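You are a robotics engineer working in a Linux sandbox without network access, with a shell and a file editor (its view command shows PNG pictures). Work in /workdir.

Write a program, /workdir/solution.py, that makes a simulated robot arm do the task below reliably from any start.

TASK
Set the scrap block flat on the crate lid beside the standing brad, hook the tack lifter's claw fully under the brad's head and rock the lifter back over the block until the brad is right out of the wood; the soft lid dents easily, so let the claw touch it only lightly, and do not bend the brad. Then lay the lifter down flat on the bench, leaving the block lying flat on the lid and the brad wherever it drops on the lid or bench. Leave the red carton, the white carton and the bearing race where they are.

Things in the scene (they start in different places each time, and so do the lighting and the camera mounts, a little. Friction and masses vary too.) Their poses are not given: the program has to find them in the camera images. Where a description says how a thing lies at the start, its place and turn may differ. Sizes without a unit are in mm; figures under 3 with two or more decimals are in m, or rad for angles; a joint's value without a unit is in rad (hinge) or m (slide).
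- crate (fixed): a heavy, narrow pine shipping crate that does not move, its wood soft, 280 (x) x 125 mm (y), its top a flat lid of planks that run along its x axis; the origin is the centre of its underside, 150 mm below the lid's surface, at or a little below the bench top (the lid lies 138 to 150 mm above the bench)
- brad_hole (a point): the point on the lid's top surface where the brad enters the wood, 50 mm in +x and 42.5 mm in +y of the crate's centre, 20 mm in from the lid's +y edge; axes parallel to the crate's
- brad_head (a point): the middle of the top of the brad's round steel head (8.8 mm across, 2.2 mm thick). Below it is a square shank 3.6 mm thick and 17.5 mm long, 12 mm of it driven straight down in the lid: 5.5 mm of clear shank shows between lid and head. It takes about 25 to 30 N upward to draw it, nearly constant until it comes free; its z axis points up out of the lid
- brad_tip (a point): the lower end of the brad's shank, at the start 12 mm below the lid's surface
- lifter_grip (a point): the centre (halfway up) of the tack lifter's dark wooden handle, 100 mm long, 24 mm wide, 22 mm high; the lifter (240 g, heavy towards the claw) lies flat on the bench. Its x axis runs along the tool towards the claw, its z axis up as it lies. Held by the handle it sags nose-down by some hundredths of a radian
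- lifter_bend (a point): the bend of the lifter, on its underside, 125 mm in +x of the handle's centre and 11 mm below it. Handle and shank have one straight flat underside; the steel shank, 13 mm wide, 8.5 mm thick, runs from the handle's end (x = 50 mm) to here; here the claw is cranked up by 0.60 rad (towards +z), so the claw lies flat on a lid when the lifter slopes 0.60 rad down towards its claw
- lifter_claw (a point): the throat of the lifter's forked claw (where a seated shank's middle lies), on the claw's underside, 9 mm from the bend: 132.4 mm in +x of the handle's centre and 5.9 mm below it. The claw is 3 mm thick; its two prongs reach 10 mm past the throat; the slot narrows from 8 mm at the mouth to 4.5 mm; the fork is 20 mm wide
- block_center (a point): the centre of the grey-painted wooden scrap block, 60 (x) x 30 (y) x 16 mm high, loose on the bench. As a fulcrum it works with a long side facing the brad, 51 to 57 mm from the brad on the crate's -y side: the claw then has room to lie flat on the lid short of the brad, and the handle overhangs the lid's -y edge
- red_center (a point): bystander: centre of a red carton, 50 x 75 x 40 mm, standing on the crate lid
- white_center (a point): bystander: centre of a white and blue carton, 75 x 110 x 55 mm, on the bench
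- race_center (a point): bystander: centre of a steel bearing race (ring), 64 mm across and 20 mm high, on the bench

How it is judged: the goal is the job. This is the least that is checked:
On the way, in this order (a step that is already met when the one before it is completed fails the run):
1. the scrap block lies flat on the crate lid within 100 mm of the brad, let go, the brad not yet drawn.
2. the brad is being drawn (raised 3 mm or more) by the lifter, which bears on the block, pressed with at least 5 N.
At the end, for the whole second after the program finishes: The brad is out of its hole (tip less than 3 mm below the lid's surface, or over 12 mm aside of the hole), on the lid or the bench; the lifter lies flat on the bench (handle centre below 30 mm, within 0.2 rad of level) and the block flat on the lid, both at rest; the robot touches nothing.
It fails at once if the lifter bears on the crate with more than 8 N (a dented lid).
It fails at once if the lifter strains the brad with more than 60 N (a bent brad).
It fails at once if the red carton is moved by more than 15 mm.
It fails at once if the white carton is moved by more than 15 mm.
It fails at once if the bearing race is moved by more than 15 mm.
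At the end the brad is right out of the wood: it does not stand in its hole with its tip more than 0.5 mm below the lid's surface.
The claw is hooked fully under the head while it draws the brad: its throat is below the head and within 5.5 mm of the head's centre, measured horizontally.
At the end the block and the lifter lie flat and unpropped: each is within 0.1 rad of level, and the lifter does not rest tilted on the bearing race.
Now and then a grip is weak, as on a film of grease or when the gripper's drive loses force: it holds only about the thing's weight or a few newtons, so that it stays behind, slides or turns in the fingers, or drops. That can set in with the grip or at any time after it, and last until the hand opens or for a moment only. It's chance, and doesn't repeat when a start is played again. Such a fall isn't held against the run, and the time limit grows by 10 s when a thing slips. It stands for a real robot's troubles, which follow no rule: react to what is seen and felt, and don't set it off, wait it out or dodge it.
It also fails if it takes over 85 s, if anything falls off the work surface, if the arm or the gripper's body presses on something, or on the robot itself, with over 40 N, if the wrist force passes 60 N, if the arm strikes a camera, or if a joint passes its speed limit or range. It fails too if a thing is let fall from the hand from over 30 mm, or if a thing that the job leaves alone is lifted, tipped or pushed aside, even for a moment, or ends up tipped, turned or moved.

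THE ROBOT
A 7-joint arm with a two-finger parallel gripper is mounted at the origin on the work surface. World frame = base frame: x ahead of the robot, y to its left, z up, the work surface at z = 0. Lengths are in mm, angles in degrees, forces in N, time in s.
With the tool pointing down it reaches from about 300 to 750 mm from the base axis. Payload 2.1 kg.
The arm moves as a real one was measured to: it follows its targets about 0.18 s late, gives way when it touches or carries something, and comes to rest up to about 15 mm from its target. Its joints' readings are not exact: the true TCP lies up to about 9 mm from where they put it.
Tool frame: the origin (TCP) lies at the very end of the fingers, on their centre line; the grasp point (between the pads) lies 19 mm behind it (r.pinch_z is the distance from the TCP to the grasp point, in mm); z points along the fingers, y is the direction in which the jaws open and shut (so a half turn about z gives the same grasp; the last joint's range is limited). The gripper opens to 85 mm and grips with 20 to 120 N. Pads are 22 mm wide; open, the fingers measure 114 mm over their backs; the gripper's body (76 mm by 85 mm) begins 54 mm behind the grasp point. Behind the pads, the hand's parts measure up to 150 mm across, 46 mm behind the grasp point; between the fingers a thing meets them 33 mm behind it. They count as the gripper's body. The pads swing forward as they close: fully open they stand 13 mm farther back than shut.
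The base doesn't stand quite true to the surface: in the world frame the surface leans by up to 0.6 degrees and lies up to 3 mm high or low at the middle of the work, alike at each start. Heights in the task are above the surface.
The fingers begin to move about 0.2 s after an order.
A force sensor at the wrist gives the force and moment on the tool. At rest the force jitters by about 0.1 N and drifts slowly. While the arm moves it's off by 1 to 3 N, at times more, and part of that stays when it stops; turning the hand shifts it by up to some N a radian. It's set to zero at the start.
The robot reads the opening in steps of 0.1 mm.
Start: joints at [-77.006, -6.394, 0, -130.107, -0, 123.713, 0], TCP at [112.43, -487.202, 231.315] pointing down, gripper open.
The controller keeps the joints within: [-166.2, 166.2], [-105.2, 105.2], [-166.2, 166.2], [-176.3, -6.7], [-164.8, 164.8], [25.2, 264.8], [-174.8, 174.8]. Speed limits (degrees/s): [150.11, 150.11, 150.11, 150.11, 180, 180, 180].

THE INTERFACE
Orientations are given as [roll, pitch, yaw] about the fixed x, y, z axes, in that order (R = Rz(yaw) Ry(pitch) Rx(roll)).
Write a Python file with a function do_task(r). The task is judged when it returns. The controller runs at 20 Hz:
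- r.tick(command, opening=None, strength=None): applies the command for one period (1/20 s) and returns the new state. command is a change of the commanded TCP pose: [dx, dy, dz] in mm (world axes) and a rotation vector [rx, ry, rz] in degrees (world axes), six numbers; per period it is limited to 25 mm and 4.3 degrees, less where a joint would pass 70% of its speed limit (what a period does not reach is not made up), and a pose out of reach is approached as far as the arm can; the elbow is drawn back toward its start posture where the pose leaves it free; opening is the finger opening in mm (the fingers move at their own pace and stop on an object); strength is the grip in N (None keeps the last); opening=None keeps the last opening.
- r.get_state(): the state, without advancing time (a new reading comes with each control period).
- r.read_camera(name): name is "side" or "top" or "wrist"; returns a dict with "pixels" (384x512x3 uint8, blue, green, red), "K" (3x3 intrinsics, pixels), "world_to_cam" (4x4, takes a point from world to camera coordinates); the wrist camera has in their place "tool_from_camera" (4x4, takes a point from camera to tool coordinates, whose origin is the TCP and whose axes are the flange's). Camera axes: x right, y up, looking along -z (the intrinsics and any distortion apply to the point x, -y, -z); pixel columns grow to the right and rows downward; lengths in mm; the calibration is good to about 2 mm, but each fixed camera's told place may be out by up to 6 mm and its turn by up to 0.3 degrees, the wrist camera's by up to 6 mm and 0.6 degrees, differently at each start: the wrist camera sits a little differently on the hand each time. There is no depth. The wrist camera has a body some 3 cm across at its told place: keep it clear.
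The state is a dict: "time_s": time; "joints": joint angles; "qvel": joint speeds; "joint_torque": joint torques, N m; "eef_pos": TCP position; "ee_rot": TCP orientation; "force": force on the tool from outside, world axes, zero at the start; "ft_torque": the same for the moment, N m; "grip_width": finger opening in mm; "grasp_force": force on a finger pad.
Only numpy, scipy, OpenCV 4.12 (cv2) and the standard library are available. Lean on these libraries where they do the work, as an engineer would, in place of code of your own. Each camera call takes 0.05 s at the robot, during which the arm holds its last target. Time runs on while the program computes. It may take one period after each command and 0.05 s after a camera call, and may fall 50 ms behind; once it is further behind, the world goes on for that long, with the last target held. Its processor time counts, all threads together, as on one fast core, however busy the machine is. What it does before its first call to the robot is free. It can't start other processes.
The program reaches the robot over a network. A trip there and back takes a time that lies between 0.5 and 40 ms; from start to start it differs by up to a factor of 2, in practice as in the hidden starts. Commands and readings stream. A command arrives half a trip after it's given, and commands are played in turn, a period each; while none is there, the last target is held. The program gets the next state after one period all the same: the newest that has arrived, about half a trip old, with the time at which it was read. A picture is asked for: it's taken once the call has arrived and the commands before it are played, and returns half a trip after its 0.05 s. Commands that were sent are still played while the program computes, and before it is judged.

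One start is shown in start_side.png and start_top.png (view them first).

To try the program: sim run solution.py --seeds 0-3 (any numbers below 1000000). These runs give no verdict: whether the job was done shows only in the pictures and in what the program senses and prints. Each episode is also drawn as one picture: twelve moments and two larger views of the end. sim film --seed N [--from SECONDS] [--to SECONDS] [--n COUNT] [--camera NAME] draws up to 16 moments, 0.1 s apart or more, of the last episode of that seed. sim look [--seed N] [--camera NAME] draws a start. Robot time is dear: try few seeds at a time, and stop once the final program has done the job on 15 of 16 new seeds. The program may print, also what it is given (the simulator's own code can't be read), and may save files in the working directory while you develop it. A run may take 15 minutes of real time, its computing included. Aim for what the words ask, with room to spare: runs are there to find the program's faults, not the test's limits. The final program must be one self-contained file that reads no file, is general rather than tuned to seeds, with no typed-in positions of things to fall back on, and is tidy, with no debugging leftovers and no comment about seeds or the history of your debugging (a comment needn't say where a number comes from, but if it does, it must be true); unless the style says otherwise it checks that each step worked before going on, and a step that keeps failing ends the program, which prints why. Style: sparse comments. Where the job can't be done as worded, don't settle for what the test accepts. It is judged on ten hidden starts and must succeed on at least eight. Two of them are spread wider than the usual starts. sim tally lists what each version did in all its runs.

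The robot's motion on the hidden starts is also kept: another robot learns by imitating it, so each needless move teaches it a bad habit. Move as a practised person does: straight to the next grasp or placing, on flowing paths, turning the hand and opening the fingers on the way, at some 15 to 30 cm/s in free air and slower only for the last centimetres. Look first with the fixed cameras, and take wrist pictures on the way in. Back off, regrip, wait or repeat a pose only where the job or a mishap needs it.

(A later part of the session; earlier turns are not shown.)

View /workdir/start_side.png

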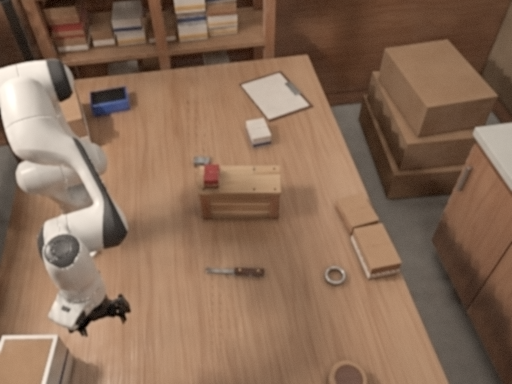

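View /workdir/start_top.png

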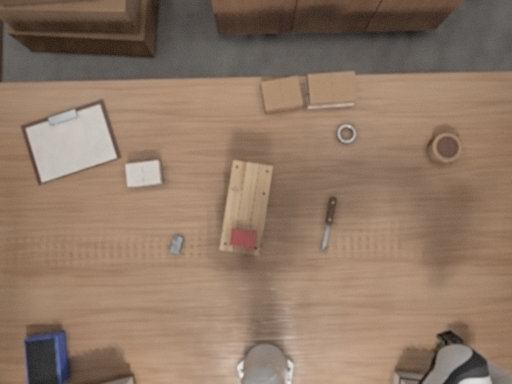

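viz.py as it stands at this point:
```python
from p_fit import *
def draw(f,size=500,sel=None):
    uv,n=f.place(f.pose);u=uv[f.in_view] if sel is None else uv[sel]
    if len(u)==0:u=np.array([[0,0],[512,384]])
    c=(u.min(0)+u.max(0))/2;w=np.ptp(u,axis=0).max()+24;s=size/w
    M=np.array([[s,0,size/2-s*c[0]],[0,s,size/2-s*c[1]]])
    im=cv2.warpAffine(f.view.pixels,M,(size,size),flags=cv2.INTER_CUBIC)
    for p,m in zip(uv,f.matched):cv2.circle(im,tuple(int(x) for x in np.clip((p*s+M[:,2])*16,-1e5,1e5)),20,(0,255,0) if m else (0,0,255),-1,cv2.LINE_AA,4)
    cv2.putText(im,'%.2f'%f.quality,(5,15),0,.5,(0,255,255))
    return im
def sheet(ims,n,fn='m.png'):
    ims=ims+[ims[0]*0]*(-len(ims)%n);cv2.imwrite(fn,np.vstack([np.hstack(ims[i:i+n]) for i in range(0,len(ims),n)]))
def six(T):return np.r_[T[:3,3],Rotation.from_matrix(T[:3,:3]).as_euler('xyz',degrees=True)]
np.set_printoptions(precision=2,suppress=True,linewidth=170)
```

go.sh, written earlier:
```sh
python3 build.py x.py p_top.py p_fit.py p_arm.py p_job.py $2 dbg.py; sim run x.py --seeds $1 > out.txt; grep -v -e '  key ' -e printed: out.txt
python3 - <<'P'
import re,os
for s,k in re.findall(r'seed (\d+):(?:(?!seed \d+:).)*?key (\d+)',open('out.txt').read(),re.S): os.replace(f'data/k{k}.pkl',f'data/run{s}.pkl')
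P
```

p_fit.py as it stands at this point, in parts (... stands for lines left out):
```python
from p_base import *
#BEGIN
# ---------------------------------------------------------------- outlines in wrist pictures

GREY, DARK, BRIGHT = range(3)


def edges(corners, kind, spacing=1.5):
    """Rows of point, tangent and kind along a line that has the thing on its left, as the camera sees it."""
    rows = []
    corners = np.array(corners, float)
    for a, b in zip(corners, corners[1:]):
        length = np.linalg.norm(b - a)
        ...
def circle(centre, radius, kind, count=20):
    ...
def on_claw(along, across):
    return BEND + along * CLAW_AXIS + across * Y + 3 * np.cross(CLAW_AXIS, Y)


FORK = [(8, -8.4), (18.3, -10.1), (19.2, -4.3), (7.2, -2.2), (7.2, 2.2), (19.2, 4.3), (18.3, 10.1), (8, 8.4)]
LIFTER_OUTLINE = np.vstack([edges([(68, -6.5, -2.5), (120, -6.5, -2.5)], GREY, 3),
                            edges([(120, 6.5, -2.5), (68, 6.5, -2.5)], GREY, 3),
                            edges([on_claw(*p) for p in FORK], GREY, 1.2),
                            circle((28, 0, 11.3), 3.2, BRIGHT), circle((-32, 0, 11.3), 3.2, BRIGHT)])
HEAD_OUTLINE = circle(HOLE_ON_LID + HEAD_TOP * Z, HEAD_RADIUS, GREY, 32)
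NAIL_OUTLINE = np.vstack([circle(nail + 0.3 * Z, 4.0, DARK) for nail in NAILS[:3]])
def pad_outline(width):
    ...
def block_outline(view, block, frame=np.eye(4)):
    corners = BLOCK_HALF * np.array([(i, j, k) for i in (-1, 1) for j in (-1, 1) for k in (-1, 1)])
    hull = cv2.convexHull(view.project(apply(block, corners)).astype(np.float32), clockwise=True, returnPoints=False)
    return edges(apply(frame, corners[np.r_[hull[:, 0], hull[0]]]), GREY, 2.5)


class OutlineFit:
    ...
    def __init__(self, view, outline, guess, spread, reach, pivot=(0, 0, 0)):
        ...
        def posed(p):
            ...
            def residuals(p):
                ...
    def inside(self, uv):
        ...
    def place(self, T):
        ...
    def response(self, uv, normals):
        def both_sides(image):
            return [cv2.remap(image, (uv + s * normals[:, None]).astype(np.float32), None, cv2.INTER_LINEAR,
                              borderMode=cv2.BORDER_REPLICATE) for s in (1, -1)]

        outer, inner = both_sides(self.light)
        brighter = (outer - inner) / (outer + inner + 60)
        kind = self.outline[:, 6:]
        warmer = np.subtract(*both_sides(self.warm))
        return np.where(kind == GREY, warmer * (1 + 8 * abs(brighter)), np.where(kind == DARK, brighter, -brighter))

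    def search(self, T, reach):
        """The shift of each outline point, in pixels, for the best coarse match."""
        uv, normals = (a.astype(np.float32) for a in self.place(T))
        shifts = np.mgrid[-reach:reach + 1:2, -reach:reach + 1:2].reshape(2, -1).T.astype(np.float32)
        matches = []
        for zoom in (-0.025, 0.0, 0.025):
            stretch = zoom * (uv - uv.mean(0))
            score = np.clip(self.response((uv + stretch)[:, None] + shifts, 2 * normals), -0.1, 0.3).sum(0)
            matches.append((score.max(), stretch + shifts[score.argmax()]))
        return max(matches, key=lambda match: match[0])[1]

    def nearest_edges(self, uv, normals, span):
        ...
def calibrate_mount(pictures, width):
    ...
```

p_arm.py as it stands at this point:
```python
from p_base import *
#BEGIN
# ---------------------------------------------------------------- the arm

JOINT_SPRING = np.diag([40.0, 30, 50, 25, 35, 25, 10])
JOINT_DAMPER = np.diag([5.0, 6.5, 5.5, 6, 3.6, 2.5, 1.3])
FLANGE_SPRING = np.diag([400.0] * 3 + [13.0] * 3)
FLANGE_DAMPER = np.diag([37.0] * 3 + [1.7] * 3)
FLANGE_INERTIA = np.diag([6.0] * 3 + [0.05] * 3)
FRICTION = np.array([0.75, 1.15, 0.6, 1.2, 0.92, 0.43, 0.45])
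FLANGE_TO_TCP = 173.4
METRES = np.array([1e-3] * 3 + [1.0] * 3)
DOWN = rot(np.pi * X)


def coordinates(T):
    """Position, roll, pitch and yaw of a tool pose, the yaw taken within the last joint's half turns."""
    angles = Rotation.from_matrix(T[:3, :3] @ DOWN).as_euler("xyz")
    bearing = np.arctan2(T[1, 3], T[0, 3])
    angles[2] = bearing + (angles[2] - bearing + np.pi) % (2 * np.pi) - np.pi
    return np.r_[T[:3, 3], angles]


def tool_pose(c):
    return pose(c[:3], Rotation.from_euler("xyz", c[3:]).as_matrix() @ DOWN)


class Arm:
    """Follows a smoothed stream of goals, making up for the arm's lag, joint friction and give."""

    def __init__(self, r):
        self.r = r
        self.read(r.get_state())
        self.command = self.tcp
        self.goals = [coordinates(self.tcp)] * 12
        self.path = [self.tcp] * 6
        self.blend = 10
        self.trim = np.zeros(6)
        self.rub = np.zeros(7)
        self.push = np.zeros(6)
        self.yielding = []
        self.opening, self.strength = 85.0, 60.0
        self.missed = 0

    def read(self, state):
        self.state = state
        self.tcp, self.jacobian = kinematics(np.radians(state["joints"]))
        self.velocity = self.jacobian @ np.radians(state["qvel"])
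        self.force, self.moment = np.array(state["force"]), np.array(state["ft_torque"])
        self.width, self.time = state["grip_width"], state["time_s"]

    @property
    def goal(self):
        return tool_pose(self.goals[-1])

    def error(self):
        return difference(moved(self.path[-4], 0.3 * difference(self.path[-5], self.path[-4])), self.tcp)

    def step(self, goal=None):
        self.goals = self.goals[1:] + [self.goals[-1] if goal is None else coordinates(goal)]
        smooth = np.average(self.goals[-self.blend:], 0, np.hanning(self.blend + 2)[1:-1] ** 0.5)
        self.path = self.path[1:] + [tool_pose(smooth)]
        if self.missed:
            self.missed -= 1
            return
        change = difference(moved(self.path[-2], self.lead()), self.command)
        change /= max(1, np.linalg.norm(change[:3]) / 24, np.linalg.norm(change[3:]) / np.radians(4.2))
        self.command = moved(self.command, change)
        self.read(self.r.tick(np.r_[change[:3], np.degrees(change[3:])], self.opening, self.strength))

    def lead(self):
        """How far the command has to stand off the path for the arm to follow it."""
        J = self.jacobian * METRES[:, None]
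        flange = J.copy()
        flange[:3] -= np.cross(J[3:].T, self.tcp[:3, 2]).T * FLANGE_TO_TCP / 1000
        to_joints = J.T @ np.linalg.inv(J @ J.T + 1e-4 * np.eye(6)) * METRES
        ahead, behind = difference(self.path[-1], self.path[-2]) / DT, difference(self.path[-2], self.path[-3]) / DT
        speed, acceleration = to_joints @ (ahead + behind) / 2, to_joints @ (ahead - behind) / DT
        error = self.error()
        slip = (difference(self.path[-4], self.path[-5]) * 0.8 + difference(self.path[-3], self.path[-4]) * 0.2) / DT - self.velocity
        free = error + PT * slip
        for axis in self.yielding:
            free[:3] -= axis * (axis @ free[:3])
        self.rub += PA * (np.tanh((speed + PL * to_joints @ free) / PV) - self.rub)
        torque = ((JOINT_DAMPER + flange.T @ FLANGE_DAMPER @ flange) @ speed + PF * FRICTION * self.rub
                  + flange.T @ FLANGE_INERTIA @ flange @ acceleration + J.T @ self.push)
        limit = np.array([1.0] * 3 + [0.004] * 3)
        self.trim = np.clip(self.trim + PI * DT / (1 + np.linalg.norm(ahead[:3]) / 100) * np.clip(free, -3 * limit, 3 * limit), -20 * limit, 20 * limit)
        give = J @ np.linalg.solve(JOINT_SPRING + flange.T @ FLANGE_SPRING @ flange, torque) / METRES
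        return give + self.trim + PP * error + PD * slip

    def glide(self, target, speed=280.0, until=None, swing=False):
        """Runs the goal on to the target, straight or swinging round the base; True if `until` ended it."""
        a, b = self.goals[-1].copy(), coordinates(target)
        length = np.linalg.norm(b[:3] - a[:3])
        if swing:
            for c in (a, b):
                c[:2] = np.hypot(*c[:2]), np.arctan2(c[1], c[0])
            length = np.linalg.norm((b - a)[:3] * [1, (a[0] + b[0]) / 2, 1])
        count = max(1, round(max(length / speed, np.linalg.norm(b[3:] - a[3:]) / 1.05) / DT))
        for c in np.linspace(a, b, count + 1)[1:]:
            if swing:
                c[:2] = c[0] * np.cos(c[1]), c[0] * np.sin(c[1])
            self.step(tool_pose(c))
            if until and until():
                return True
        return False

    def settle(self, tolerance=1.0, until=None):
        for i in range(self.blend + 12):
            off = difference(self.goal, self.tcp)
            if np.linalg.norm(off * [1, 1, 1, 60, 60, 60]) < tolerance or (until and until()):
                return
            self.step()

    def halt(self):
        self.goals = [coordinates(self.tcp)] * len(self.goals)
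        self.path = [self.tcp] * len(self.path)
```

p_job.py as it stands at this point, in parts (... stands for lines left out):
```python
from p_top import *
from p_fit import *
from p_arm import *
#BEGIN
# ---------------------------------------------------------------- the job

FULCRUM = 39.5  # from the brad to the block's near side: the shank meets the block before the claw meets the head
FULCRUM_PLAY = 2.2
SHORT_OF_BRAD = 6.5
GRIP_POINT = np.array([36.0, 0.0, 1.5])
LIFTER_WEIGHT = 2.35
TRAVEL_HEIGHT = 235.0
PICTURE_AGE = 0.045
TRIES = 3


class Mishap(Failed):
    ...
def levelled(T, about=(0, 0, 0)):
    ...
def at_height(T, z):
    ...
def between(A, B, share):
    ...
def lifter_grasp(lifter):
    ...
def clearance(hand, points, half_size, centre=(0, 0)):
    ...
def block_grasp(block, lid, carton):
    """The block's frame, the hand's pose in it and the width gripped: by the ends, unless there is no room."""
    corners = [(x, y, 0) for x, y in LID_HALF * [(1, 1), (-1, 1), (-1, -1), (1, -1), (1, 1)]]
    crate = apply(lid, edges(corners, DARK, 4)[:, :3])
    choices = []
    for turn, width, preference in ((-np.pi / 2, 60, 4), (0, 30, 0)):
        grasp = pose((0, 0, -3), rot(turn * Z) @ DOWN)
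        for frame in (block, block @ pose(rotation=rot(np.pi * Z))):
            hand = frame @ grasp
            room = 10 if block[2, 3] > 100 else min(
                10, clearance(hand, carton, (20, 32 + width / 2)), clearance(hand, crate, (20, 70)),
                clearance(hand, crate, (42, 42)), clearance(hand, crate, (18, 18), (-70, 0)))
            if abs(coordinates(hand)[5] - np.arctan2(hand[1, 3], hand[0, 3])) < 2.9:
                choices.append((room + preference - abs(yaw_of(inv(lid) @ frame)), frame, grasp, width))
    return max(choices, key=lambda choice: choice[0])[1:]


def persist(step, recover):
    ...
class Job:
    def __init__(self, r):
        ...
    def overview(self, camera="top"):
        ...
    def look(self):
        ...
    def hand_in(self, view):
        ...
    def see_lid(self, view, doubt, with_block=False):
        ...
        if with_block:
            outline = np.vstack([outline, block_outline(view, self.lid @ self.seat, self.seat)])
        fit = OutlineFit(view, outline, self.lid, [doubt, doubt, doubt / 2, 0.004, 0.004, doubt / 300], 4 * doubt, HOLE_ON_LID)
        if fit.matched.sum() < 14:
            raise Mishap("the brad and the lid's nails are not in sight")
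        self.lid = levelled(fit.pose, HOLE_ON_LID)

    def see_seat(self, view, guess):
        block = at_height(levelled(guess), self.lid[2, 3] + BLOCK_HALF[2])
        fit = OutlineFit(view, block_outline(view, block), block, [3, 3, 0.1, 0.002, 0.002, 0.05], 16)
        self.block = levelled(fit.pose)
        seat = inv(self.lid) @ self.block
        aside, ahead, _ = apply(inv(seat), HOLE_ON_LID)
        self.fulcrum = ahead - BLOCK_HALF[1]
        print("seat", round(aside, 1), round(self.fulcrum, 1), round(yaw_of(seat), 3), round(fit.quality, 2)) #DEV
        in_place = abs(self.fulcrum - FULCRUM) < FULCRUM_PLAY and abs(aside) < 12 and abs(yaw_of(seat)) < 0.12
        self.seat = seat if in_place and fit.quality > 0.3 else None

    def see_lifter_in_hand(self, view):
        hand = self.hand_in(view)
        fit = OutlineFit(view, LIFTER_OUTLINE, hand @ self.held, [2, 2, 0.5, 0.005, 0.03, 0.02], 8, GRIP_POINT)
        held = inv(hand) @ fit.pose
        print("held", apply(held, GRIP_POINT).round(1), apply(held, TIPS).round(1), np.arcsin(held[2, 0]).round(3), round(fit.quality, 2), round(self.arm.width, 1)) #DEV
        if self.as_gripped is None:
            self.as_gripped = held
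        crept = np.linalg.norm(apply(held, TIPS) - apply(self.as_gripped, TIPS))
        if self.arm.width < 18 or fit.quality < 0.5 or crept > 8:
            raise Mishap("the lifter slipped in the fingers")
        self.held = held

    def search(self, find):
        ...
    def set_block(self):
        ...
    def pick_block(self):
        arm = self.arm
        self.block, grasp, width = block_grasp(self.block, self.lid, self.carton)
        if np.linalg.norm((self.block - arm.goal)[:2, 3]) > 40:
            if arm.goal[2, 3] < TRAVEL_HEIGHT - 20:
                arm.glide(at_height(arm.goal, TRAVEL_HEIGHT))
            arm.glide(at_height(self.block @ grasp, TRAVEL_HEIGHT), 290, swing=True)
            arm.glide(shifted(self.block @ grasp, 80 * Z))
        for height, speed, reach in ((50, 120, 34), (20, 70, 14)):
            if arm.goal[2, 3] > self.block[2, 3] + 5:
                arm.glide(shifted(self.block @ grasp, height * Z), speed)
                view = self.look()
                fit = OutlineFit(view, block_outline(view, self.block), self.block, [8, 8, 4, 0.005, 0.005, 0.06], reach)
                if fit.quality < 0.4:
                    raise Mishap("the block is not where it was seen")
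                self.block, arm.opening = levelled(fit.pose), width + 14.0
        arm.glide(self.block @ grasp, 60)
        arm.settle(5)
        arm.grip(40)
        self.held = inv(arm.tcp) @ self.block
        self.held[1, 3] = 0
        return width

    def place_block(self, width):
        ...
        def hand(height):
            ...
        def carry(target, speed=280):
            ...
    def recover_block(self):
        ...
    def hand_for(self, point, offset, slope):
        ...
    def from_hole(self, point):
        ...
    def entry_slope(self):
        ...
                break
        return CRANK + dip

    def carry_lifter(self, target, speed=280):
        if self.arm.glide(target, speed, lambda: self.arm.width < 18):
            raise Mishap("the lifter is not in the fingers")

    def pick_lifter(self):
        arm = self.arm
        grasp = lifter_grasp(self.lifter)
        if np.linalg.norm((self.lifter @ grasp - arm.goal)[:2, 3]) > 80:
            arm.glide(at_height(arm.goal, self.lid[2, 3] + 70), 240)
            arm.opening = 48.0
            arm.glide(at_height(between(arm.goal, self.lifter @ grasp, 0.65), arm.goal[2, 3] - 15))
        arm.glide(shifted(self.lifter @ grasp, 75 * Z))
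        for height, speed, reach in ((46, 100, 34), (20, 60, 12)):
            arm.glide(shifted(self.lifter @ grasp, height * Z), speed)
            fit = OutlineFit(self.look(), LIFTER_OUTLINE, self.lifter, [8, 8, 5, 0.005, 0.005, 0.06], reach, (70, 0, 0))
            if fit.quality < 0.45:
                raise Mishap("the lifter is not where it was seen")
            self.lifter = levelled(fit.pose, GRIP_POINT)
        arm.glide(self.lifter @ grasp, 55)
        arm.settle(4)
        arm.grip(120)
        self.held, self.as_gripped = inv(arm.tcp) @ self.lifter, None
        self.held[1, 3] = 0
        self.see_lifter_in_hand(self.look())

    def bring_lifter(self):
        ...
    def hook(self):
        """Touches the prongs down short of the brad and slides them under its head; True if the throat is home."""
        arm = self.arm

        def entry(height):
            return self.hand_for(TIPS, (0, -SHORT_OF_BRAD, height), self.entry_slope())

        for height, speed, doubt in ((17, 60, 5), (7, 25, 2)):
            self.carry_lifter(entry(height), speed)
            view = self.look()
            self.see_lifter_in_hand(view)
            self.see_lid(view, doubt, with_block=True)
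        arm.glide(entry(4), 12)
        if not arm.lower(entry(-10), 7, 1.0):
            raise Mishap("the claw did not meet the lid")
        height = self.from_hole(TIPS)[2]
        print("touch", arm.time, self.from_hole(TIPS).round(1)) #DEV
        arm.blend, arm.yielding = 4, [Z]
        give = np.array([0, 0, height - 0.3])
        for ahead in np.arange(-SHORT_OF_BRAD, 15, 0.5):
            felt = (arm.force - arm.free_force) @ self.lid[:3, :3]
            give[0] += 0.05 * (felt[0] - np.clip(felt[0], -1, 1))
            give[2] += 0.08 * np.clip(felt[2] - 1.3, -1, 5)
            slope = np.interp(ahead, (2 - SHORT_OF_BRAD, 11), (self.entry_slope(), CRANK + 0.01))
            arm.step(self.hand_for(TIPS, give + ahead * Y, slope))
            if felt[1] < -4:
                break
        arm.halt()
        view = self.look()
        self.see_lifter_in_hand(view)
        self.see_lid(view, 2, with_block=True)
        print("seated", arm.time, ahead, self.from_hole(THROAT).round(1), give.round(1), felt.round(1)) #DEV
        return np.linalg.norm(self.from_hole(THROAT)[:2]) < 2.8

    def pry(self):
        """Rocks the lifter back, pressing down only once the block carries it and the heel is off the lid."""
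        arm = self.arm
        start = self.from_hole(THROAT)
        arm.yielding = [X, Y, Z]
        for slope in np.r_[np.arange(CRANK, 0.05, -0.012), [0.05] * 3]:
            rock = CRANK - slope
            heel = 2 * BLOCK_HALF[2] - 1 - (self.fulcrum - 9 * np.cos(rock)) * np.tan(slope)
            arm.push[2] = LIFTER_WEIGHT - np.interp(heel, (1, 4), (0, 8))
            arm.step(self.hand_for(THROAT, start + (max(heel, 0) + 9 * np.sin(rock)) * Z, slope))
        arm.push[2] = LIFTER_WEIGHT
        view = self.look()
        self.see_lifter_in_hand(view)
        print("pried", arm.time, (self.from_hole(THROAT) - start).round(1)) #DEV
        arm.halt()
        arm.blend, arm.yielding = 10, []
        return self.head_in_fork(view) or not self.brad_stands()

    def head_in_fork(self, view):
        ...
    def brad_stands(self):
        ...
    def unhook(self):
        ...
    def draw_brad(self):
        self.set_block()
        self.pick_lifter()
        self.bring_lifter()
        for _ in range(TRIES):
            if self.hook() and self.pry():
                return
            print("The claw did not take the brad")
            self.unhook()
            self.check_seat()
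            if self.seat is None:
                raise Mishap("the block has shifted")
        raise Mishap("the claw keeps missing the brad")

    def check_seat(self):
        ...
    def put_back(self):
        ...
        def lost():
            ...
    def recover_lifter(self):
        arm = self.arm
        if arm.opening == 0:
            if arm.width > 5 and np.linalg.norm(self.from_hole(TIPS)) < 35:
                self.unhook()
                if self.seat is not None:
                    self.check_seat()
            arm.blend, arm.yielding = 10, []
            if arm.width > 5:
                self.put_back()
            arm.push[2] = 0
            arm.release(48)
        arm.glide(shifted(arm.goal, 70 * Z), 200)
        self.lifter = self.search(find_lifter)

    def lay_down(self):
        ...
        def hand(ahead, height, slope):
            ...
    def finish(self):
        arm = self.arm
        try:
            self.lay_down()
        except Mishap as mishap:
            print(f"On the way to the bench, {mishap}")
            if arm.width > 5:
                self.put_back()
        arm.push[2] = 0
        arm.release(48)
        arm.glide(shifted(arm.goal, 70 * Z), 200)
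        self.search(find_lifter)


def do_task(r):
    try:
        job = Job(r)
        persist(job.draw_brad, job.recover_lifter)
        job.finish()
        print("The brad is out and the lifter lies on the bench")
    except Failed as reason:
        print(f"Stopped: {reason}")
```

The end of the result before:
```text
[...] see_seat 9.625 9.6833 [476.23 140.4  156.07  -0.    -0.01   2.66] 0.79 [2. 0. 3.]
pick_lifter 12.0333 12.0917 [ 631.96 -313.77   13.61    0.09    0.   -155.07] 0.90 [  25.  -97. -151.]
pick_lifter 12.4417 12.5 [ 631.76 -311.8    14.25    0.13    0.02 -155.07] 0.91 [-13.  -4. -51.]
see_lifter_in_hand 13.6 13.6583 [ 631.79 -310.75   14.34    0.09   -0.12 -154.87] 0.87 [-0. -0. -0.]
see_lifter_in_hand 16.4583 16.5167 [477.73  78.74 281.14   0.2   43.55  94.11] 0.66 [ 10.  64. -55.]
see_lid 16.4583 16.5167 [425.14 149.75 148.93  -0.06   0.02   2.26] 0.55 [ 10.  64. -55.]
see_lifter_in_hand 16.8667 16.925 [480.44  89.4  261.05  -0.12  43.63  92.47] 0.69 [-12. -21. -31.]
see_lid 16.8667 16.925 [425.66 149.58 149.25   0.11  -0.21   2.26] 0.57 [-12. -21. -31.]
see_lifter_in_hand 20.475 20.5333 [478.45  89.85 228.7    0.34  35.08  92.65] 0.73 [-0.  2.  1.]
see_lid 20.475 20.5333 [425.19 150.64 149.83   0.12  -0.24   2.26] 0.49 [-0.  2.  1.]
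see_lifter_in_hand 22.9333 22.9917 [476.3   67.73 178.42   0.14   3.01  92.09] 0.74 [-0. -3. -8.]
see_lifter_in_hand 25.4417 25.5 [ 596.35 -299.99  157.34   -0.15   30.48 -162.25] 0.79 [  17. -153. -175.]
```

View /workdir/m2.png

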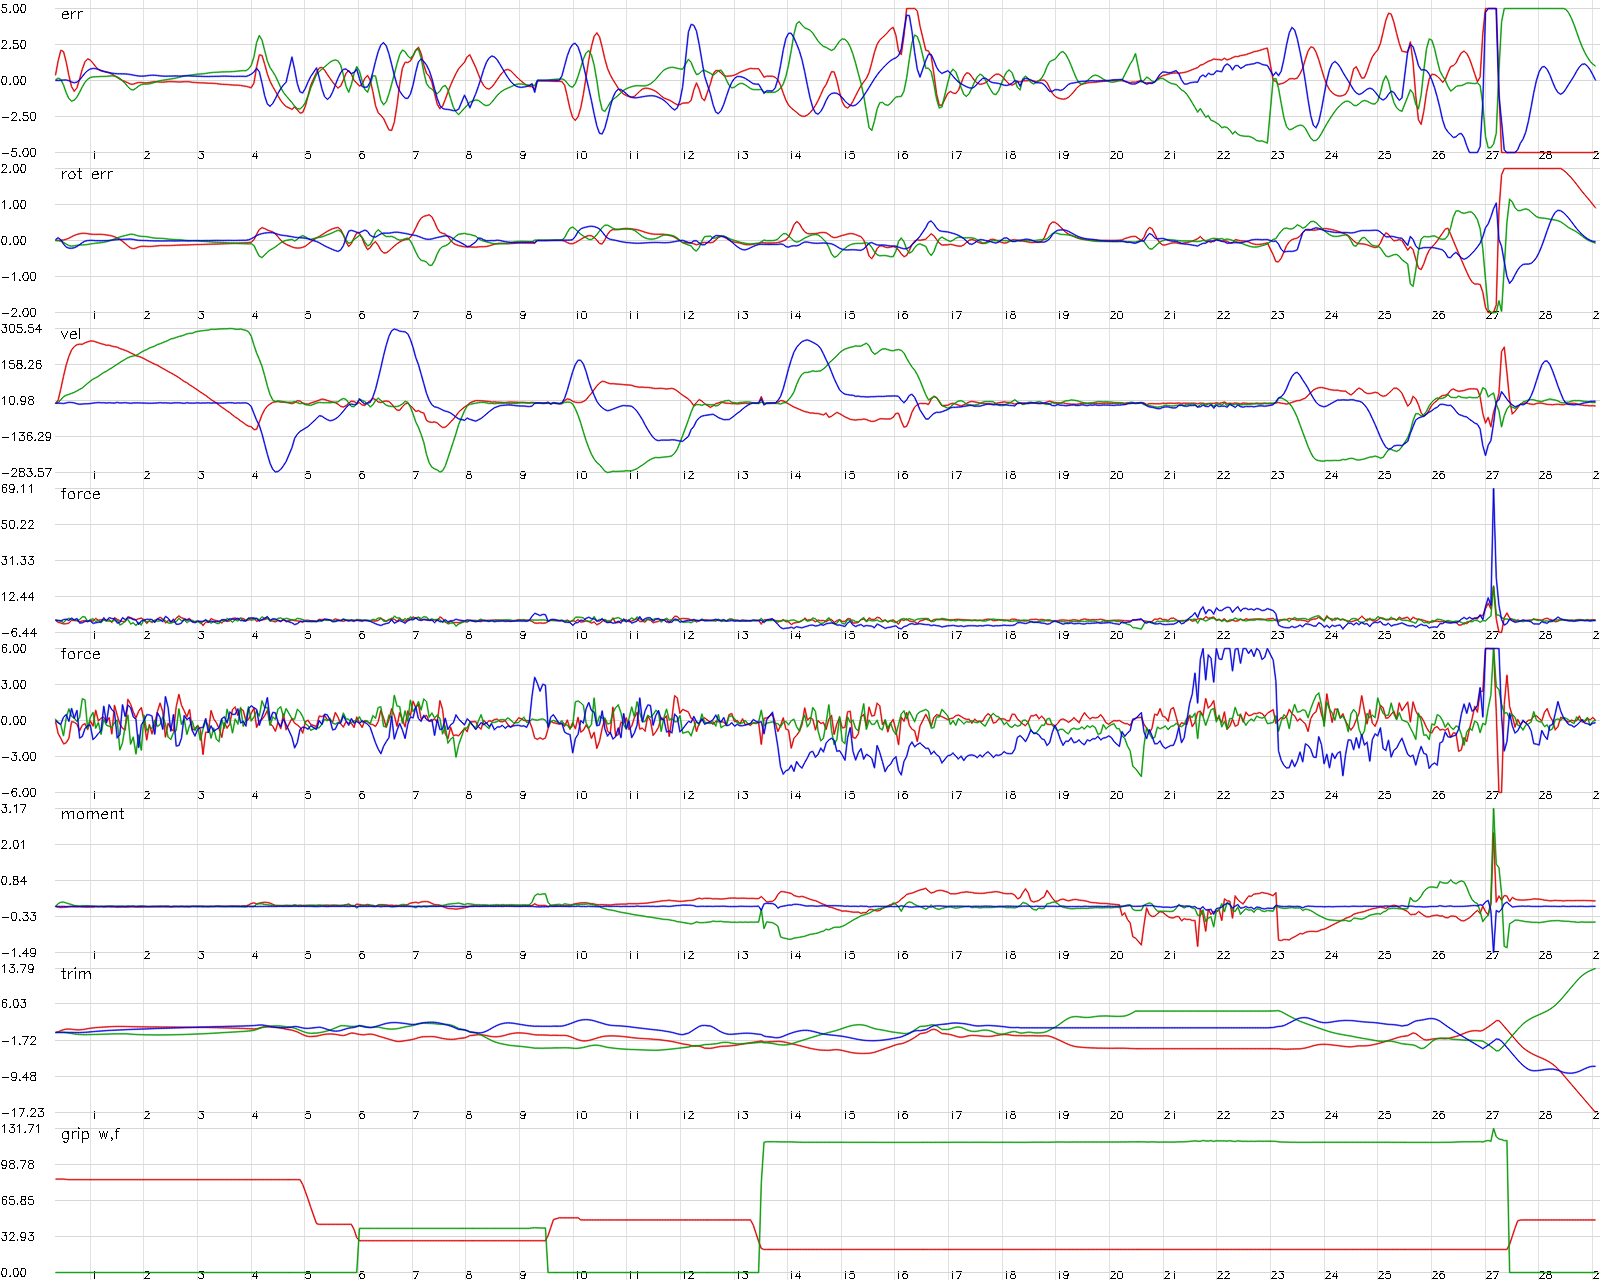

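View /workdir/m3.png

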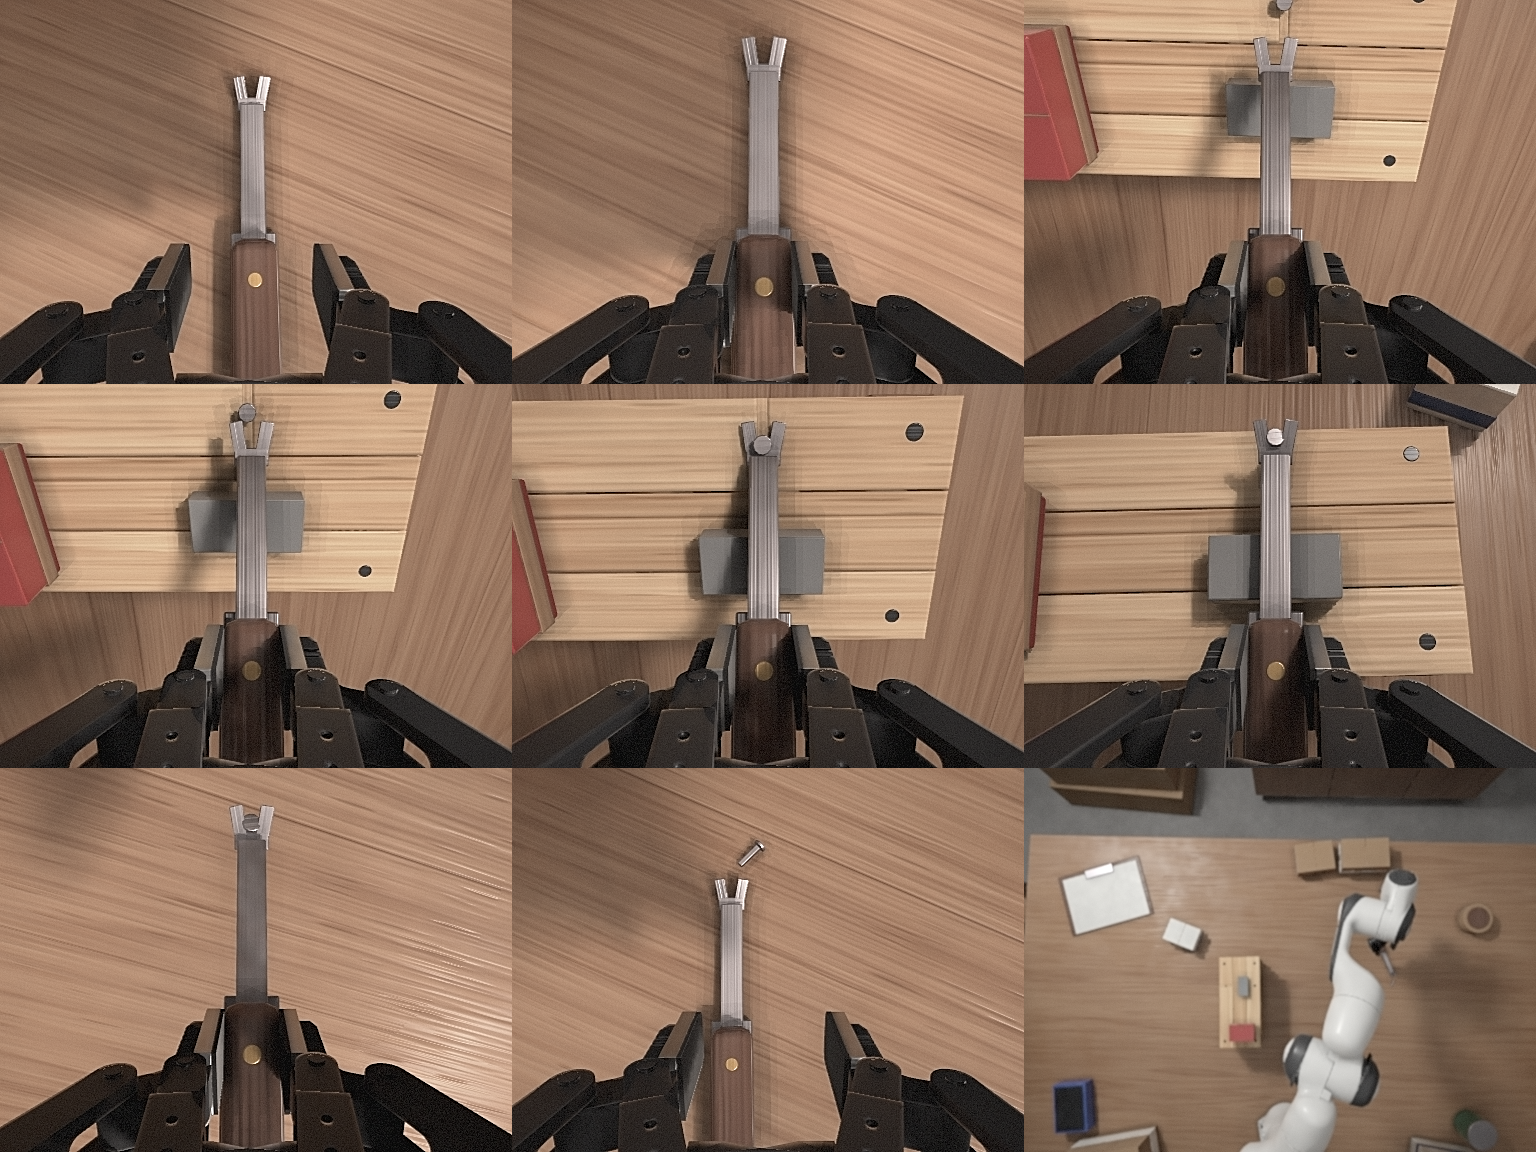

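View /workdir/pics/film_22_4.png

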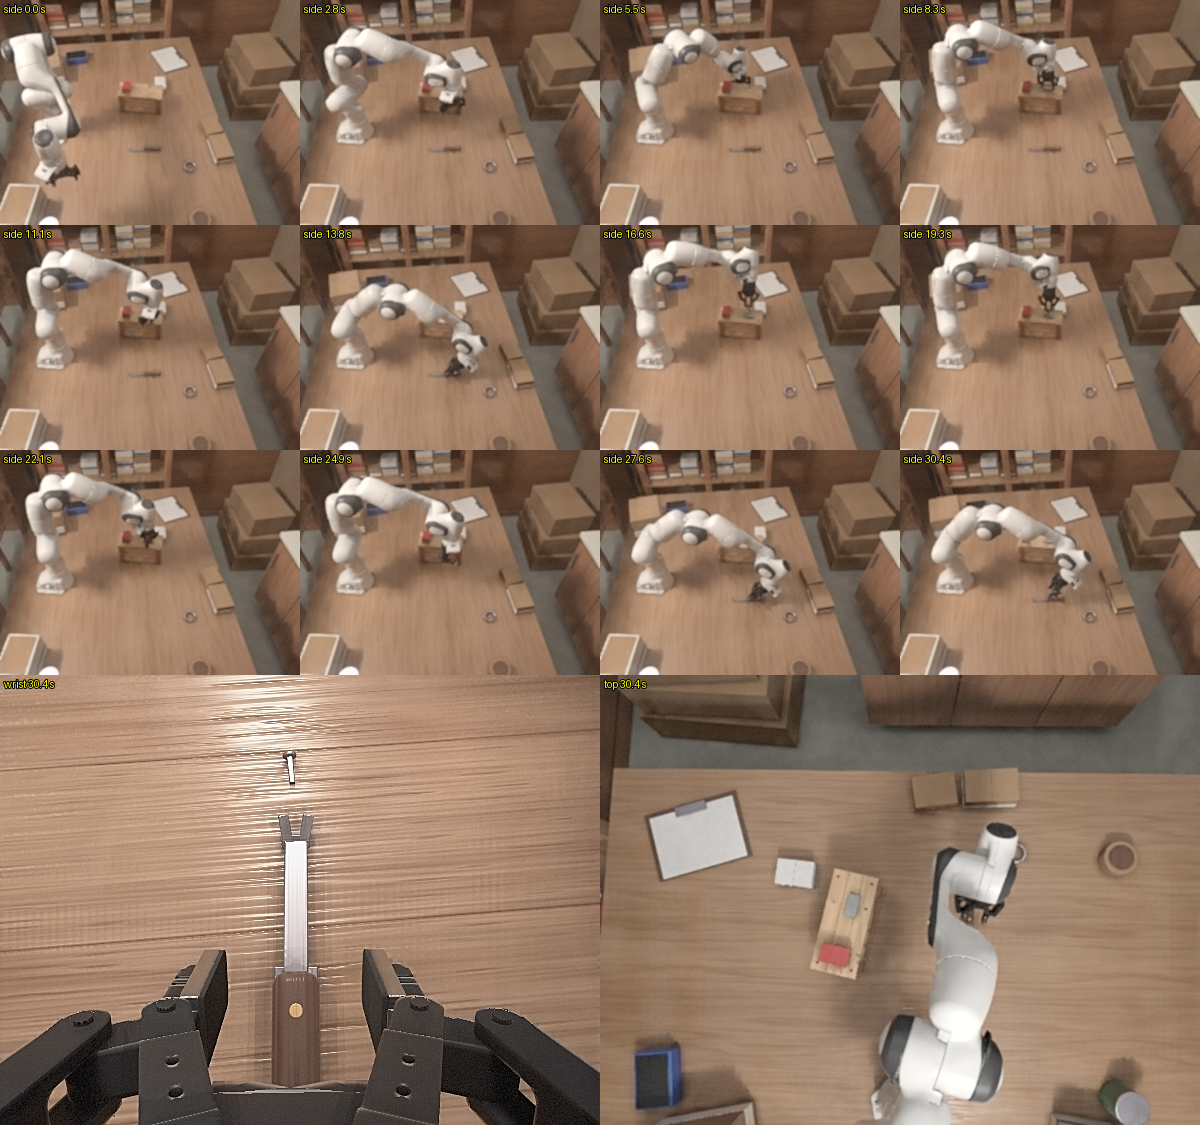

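```bash
cd /workdir; cat > ed.py <<'E'
def edit(fn,*pairs):
    s=open(fn).read()
    for p in pairs:
        if len(p)==2:
            assert p[0] in s,p[0]; s=s.replace(*p)
        else:
            a=s.index(p[0]);b=s.index(p[1],a);s=s[:a]+p[2]+s[b:]
    open(fn,'w').write(s)
E
python3 - <<'E'
from ed import edit
edit('p_fit.py',("circle((28,","circle((30,"),("circle((-32,","circle((-30,"),("4.0, DARK","4.0, GREY"),
 ("corners = BLOCK_HALF * np","corners = (BLOCK_HALF - BLOCK_BEVEL) * np"),("GREY, DARK, BRIGHT = range(3)\n","GREY, DARK, BRIGHT = range(3)\nBLOCK_BEVEL = 0.4\n"))
edit('p_arm.py',("FLANGE_TO_TCP = ","JOINT_SPEEDS = np.radians([150] * 4 + [180] * 3)\nFLANGE_TO_TCP = "),
("""        change /= max(1, np.linalg.norm(change[:3]) / 24, np.linalg.norm(change[3:]) / np.radians(4.2))
""","""        change /= max(1, np.linalg.norm(change[:3]) / 24, np.linalg.norm(change[3:]) / np.radians(4.2),
                      self.speed_share(self.command, change) / 0.6)
"""),
("    def lead(self):",'''    def speed_share(self, start, change):
        """The largest share of a joint's speed limit that a change of pose takes if made in one period."""
        q = np.radians(self.state["joints"])
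        for _ in range(4):
            T, J = kinematics(q)
            to_joints = pseudo_inverse(J)
            q = q + np.clip(to_joints @ difference(start, T), -0.4, 0.4)
        return (abs(to_joints @ change) / JOINT_SPEEDS).max() / DT

    def lead(self):'''),
("J.T @ np.linalg.inv(J @ J.T + 1e-4 * np.eye(6)) * METRES","pseudo_inverse(self.jacobian)"),
("class Arm:",'''def pseudo_inverse(jacobian):
    J = jacobian * METRES[:, None]
    return J.T @ np.linalg.inv(J @ J.T + 1e-4 * np.eye(6)) * METRES


class Arm:'''),
("        for c in np.linspace(a, b","            if until and until()","""
        def at(share):
            c = a + (b - a) * share
            if swing:
                c[:2] = c[0] * np.cos(c[1]), c[0] * np.sin(c[1])
            return tool_pose(c)

        done = 0.0
        while done < count:
            here = at(done / count)
            done = min(count, done + 1 / np.clip(self.speed_share(here, difference(at((done + 1) / count), here)) / 0.42, 1, 5))
            self.step(at(done / count))
"""))
edit('p_job.py',("[36.0, 0.0, 1.5]","[36.0, 0.0, -1.5]"),("pose((0, 0, -3), rot","pose((0, 0, -5), rot"),
("    def see_lifter_in_hand","    def search",'''    def see_lifter_in_hand(self, view, play=8):
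        hand = self.hand_in(view)
        fit = OutlineFit(view, LIFTER_OUTLINE, hand @ self.held, [2, 2, 0.5, 0.005, 0.03, 0.02], 8, GRIP_POINT)
        if fit.quality < 0.5:
            turns = (pose(GRIP_POINT, rot(turn * Y)) @ pose(-GRIP_POINT) for turn in (-0.15, 0, 0.15, 0.3, 0.45))
            fit = max([fit] + [OutlineFit(view, LIFTER_OUTLINE, hand @ self.held @ turn, [6, 2, 3, 0.005, 0.1, 0.03], 20, GRIP_POINT)
                               for turn in turns], key=lambda each: each.quality)
        if self.arm.width < 18 or fit.quality < 0.4:
            raise Mishap("the lifter slipped in the fingers")
        held = self.held = inv(hand) @ fit.pose
        print("held", apply(held, GRIP_POINT).round(1), apply(held, TIPS).round(1), np.arcsin(held[2, 0]).round(3), round(fit.quality, 2), round(self.arm.width, 1)) #DEV
        if self.as_gripped is None:
            self.as_gripped = held
        if np.linalg.norm(apply(held, TIPS) - apply(self.as_gripped, TIPS)) > play:
            raise Mishap("the lifter shifted in the fingers")

    def see_lifter_on_bench(self, view, reach):
        fit = OutlineFit(view, LIFTER_OUTLINE, self.lifter, [8, 8, 5, 0.005, 0.005, 0.06], reach, (70, 0, 0))
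        if fit.quality > 0.45:
            self.lifter = levelled(fit.pose, GRIP_POINT)
        return fit.quality > 0.45

'''),
("            fit = OutlineFit(self.look(), LIFTER_OUTLINE","        arm.glide(self.lifter @ grasp, 55)","""            if not self.see_lifter_on_bench(self.look(), reach):
                raise Mishap("the lifter is not where it was seen")
"""),
("        arm.yielding = [X, Y, Z]\n","        arm.halt()\n        arm.blend, arm.yielding = 10","""        for slope in np.r_[np.arange(CRANK, 0.05, -0.012), [0.05] * 3]:
            rock = CRANK - slope
            heel = 2 * BLOCK_HALF[2] - 1 - (self.fulcrum - 9 * np.cos(rock)) * np.tan(slope)
            ease = np.interp(rock, (0, 0.08, 0.2, 0.55), (0, -1.2, -1.2, 0))
            arm.yielding = [X, Y, Z] if heel > 0 else [Z]
            arm.push[2] = LIFTER_WEIGHT - np.interp(heel, (1, 4), (0, 8))
            arm.step(self.hand_for(THROAT, start + (0, ease, max(heel, 0) + 9 * np.sin(rock)), slope))
        arm.push[2] = LIFTER_WEIGHT
        view = self.look()
        self.see_lifter_in_hand(view, play=np.inf)
        print("pried", arm.time, (self.from_hole(THROAT) - start).round(1)) #DEV
        if self.from_hole(THROAT)[2] - start[2] < 14:
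            raise Mishap("the lifter gave way in the fingers")
"""),
("        arm.glide(shifted(arm.goal, 70 * Z), 200)\n        self.lifter = self.search","def do_task",'''        self.leave_lifter()

    def leave_lifter(self):
        arm = self.arm
        arm.push[2] = 0
        arm.release(48)
        arm.glide(shifted(arm.goal, 70 * Z), 200)
        arm.settle(8)
        if not self.see_lifter_on_bench(self.look(), 30):
            self.lifter = self.search(find_lifter)

    def lay_down(self):
        """Goes down nose first, so that the bench takes the brad out of the fork, then draws back and levels."""
        arm = self.arm
        room = clearance(self.lid, apply(self.lifter, [TIPS + 50 * X]), LID_HALF)
        self.lifter = self.lifter @ pose(-np.clip(30 - room, 0, 30) * X)

        def hand(ahead, height, slope):
            return self.lifter @ pose(BEND + (ahead, 0, height), rot(slope * Y)) @ pose(-BEND) @ inv(self.held)

        self.carry_lifter(shifted(arm.goal, 45 * Z), 150)
        self.carry_lifter(at_height(between(arm.goal, hand(24, 55, 0.55), 0.7), arm.goal[2, 3] + 10))
        self.carry_lifter(hand(24, 55, 0.55))
        self.carry_lifter(hand(24, 22, 0.75), 70)
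        self.see_lifter_in_hand(self.look(), play=15)
        for ahead, height, slope, speed in ((24, 9, 0.8, 40), (4, 9, 0.8, 70), (0, 10, 0.5, 90), (0, 9, 0.2, 70), (0, 6, 0.01, 45)):
            self.carry_lifter(hand(ahead, height, slope), speed)
        if not arm.lower(hand(0, -18, 0.01), 18, 3):
            raise Mishap("the lifter did not meet the bench")

    def finish(self):
        try:
            self.lay_down()
        except Mishap as mishap:
            print(f"On the way to the bench, {mishap}")
            if self.arm.width > 5:
                self.put_back()
        self.leave_lifter()


'''),("""            arm.push[2] = 0
            arm.release(48)
        self.leave""","        self.leave"))
E
cat > t9.py <<'E'
import pickle
from viz import *
from p_job import *
for s in (0,3,4):
  L=pickle.load(open(f'data/run{s}.pkl','rb'))
  for d in L['fits']:
    v=View(d['px'],d['K'],d['cam']);n=len(d['outline'])
    if d['who']=='see_lid':o=d['outline'].copy();o[:,6]=0;pt=HOLE_ON_LID
    elif n==len(LIFTER_OUTLINE):o=LIFTER_OUTLINE;pt=TIPS
    else:continue
    f=OutlineFit(v,o,*d['args']);print(s,d['who'],round(d['quality'],2),round(f.quality,2),apply(f.pose,pt)-apply(d['pose'],pt))
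    if d['who']=='pick_lifter':
        print([np.round([*b[0],*b[2:]],2) for b in grey_blobs(v,8)])
        try:print(six(find_lifter(v)),six(f.pose))
        except Failed:print('nf')
E
python3 t9.py
```

```text
0 pick_lifter 0.99 0.98 [2.19 0.56 4.02]
[array([ 599.37, -293.65,   37.65,   28.01,    0.15]), array([ 570.04, -231.98,   47.89,   25.05,    0.34]), array([ 490.71, -207.45,   88.18,   14.32,    0.34]), array([ 562.38, -127.58,   39.74,   34.42,    0.27]), array([580.1 , -58.32,  37.6 ,  17.32,   0.26])]
[ 585.88 -194.84   11.      0.      0.   -172.46] [ 584.77 -195.06   11.23    0.06    0.05 -172.47]
0 pick_lifter 0.97 0.99 [2.12 0.27 3.3 ]
[array([ 568.86, -234.18,   38.01,   20.22,    0.34]), array([ 490.49, -202.86,   90.31,   14.61,    0.34])]
[ 585.86 -191.88   11.      0.      0.   -173.43] [ 585.27 -192.3    12.62    0.1     0.04 -173.73]
0 see_lifter_in_hand 0.93 0.91 [1.75 0.16 2.46]
0 see_lifter_in_hand 0.73 0.76 [0.2  0.57 3.01]
0 see_lifter_in_hand 0.76 0.79 [0.14 0.58 2.98]
0 see_lifter_in_hand 0.79 0.79 [0.01 0.   2.99]
0 see_lifter_in_hand 0.8 0.77 [-0.31 -1.45  2.4 ]
3 see_lid 0.46 0.36 [ 0.15  0.05 -0.3 ]
3 see_lid 0.51 0.45 [ 0.41  0.48 -1.23]
3 see_lid 0.56 0.48 [-0.64 -1.23  2.01]
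3 pick_lifter 0.9 0.96 [1.65 1.16 4.1 ]
[array([ 546.31, -353.68,   95.74,   15.36,    0.31]), array([ 639.65, -358.62,   47.22,   35.73,    0.27]), array([ 767.66, -305.78,  239.32,    6.72,    0.15]), array([ 665.43, -280.56,   31.42,   21.58,    0.15]), array([ 593.35, -265.76,   37.76,   14.19,    0.27]), array([ 847.19, -209.72,   69.56,    7.64,    0.13])]
[ 631.4  -313.75   11.      0.      0.   -154.86] [ 633.66 -312.7    17.59    0.12   -0.05 -155.12]
3 pick_lifter 0.91 0.94 [1.72 0.92 3.41]
[array([ 640.61, -363.66,   44.65,   29.68,    0.28]), array([ 545.14, -352.  ,   94.52,   15.23,    0.31]), array([ 719.97, -328.8 ,  123.32,    5.67,    0.15]), array([ 765.92, -255.33,  220.61,   11.79,    0.14]), array([ 718.22, -227.75,  223.52,   14.19,    0.18])]
[ 630.81 -313.31   11.      0.      0.   -155.7 ] [ 633.53 -311.     17.54    0.14   -0.03 -155.12]
3 see_lifter_in_hand 0.87 0.92 [1.49 0.8  2.55]
3 see_lifter_in_hand 0.66 0.68 [-0.03  0.66  2.72]
3 see_lid 0.55 0.58 [-0.03  0.05  0.16]
3 see_lifter_in_hand 0.69 0.71 [-0.05  0.5   2.58]
3 see_lid 0.57 0.54 [-0.09 -0.26 -0.76]
3 see_lifter_in_hand 0.73 0.73 [0.07 0.03 3.02]
3 see_lid 0.49 0.47 [-0.01 -0.28 -0.88]
3 see_lifter_in_hand 0.74 0.77 [ 0.04 -1.62  2.54]
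3 see_lifter_in_hand 0.79 0.83 [0.17 0.06 2.69]
4 see_lid 0.5 0.36 [ 0.13 -0.21 -2.41]
4 see_lid 0.55 0.43 [ 0.01 -0.05 -0.77]
4 see_lid 0.62 0.59 [ 0.02 -0.14 -0.17]
4 pick_lifter 0.84 0.85 [2.18 0.26 4.18]
[array([ 352.37, -186.58,   48.25,   29.57,    0.16]), array([ 451.54, -192.46,   88.4 ,   13.84,    0.3 ])]
nf
4 pick_lifter 0.84 0.82 [ 2.21 -0.12  3.55]
[array([ 528.99, -263.02,   68.7 ,   36.51,    0.29]), array([ 641.2 , -277.21,  179.51,    9.69,    0.17]), array([ 864.47, -241.55,   29.91,   13.97,    0.14]), array([ 350.15, -197.16,   42.96,   21.5 ,    0.16]), array([ 374.56, -198.98,   38.62,   24.67,    0.17]), array([ 251.39, -192.37,  185.78,   31.13,    0.14]), array([ 447.34, -190.67,   88.49,   14.05,    0.3 ])]
[ 541.16 -196.46   11.      0.      0.    176.47] [ 543.48 -196.9    14.03   -0.01   -0.07  176.22]
4 see_lifter_in_hand 0.9 0.88 [ 1.71 -0.12  2.37]
4 see_lifter_in_hand 0.59 0.6 [0.06 0.32 1.81]
4 see_lid 0.62 0.58 [-0.2  -0.03 -0.99]
4 see_lifter_in_hand 0.62 0.65 [0.14 0.47 2.84]
4 see_lid 0.58 0.53 [-0.19 -0.36 -1.53]
4 see_lifter_in_hand 0.66 0.64 [ 0.04 -0.09  2.63]
4 see_lid 0.56 0.49 [-0.22 -0.29 -1.51]
4 see_lifter_in_hand 0.65 0.67 [-0.27 -1.5   2.3 ]
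4 see_lifter_in_hand 0.85 0.81 [ 0.33 -0.04  2.87]
```

```bash
cd /workdir; python3 - <<'E'
from ed import edit
edit('p_fit.py',("4.0, GREY","4.0, DARK_OR_SHINY"),("GREY, DARK, BRIGHT = range(3)","GREY, DARK, BRIGHT, DARK_OR_SHINY = range(4)"),
("        kind = self.outline","\n    def search","""        grey = np.subtract(*both_sides(self.warm)) * (1 + 8 * abs(brighter))
        return np.choose(self.outline[:, 6:].astype(int), [grey, brighter, -brighter, np.maximum(brighter, 0.25 * grey)])
"""))
edit('p_job.py',("        for height, speed, reach in ((46","        arm.glide(self.lifter @ grasp, 55)","""        seen = False
        for height, speed in ((46, 100), (20, 60)):
            arm.glide(shifted(self.lifter @ grasp, height * Z), speed)
            seen |= self.see_lifter_on_bench(self.look(), 12 if seen else 36)
        if not seen:
            raise Mishap("the lifter is not where it was seen")
"""),
("        for height, speed, reach in ((50","        arm.glide(self.block @ grasp, 60)","""        if arm.goal[2, 3] > self.block[2, 3] + 10:
            seen = False
            for height, speed in ((50, 110), (22, 65)):
                arm.glide(shifted(self.block @ grasp, height * Z), speed)
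                seen |= self.see_block(self.look(), 14 if seen else 36)
                arm.opening = width + 14.0
            if not seen:
                raise Mishap("the block is not where it was seen")
"""),
("    def see_seat",'''    def see_block(self, view, reach):
        fit = OutlineFit(view, block_outline(view, self.block), self.block, [8, 8, 4, 0.005, 0.005, 0.06], reach)
        if fit.quality > 0.4:
            self.block = levelled(fit.pose)
        return fit.quality > 0.4

    def see_seat'''))
E
for s in 1 8 12 5; do bash go.sh $s; done
```

```text
seed 1: ran (32.5 s, 0.41 s of it while the program computed)
  peaks (forces smoothed over 0.04 s; joint_speed as a share of its limit): {'wrist_N': 8.21, 'joint_speed': 0.42}
    block z by touch 0.4
    seat -1.2 39.6 0.002 0.98
    held [ 0.2 -0.1  0.5] [-88.   -0.2  56.9] 0.581 0.91 21.3
    held [0.4 0.2 0.3] [-87.4   0.2  57.3] 0.587 0.69 21.3
    held [0.4 0.2 0.2] [-87.4   0.1  57.2] 0.587 0.75 21.3
    touch 19.9833 [ 0.6 -7.3 -1.4]
    held [0.4 0.3 0.2] [-87.5   0.   57. ] 0.585 0.73 21.3
    seated 22.2 14.5 [ 0.7  0.2 -1.2] [ 0.   0.  -1.4] [-0.4 -1.6  1.9]
    held [0.3 0.2 0.2] [-88.   -0.   56.4] 0.578 0.74 21.3
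    pried 24.6667 [-2.   2.8 16.6]
    slot [0.08 0.08 0.08 0.3  0.3 ]
    held [ 0.3 -0.2  0.4] [-87.7  -0.2  57.1] 0.584 0.71 21.3
    The brad is out and the lifter lies on the bench
seed 1 drawn, picture: /workdir/pics/film_23_1.png
1 run
seed 8: ran (31.71 s, 0.31 s of it while the program computed)
  peaks (forces smoothed over 0.04 s; joint_speed as a share of its limit): {'wrist_N': 7.65, 'joint_speed': 0.44}
    block z by touch 5.5
    seat -0.5 38.8 0.011 0.81
    held [ 0.3 -0.2  0.6] [-97.7  -0.3  37.5] 0.372 0.99 20.9
    held [0.8 0.  0.4] [-97.1   0.   37.5] 0.374 0.73 20.9
    held [0.8 0.1 0.4] [-96.9  -0.   38. ] 0.379 0.76 20.9
    touch 19.1917 [ 0.6 -6.6 -2. ]
    held [0.8 0.1 0.3] [-97.   -0.   37.7] 0.376 0.72 20.9
    seated 21.4083 14.5 [ 0.4 -0.1 -0.4] [-0.  0. -1.] [-0.9 -2.8  2. ]
    held [0.5 0.1 0.4] [-97.8   0.   36.3] 0.362 0.69 20.9
    pried 23.875 [-2.1  3.1 17.1]
    slot [0.04 0.04 0.04 0.51 0.45]
    held [ 0.4 -0.2  0.5] [-97.4  -0.3  37.9] 0.377 0.67 20.9
    The brad is out and the lifter lies on the bench
seed 8 drawn, picture: /workdir/pics/film_24_8.png
1 run
seed 12: ran (32.95 s, 0.5 s of it while the program computed)
  peaks (forces smoothed over 0.04 s; joint_speed as a share of its limit): {'wrist_N': 7.26, 'joint_speed': 0.43}
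    block z by touch 9.3
    seat 0.1 40.6 0.002 0.89
    held [0.  0.  0.8] [-98.4   0.2  36.4] 0.359 0.82 20.9
    held [ 0.1 -0.1  0.7] [-98.    0.4  37.1] 0.368 0.6 20.9
    held [-0.   0.   0.7] [-98.    0.4  37.4] 0.37 0.63 20.9
    touch 20.225 [ 0.5 -6.5 -1.3]
    held [0.3 0.1 0.5] [-98.    0.4  36.6] 0.363 0.65 20.9
    seated 22.4417 14.5 [ 0.3 -0.1  0.5] [ 0.   0.  -0.7] [-0.4 -3.5  3. ]
    held [0.3 0.1 0.5] [-98.6   0.4  34.9] 0.347 0.72 20.9
    pried 24.9083 [-2.1  3.6 17.8]
    slot [0.04 0.05 0.05 0.41 0.4 ]
    held [0.1 0.1 0.6] [-98.    0.4  37. ] 0.367 0.85 20.9
    The brad is out and the lifter lies on the bench
seed 12 drawn, picture: /workdir/pics/film_25_12.png
1 run
seed 5: ran (32.3 s, 0.33 s of it while the program computed)
  peaks (forces smoothed over 0.04 s; joint_speed as a share of its limit): {'wrist_N': 16.97, 'joint_speed': 0.43}
    block z by touch 6.9
    seat -0.7 39.4 -0.004 0.94
    held [ 0.4 -0.1 -0.1] [-88.   -0.4  56.1] 0.578 0.99 21.3
    held [ 0.4  0.1 -0.1] [-87.9  -0.2  56.1] 0.578 0.72 21.3
    held [ 0.4  0.1 -0.1] [-87.9  -0.2  56.1] 0.578 0.75 21.3
    touch 19.675 [ 0.1 -6.6 -1.5]
    held [ 0.4  0.  -0.1] [-87.8  -0.1  56.3] 0.581 0.85 21.3
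    seated 21.8917 14.5 [ 0.6  0.  -1.2] [ 0.  0. -1.] [-0.7 -2.1  2. ]
    held [ 0.3  0.1 -0. ] [-88.6  -0.4  55.4] 0.569 0.72 21.3
    pried 24.3583 [-2.7  2.9 17.2]
    slot [0.04 0.05 0.06 0.36 0.37]
    held [ 0.5 -0.2 -0.1] [-87.8  -0.3  56.2] 0.58 0.94 21.3
    The brad is out and the lifter lies on the bench
seed 5 drawn, picture: /workdir/pics/film_26_5.png
1 run
```

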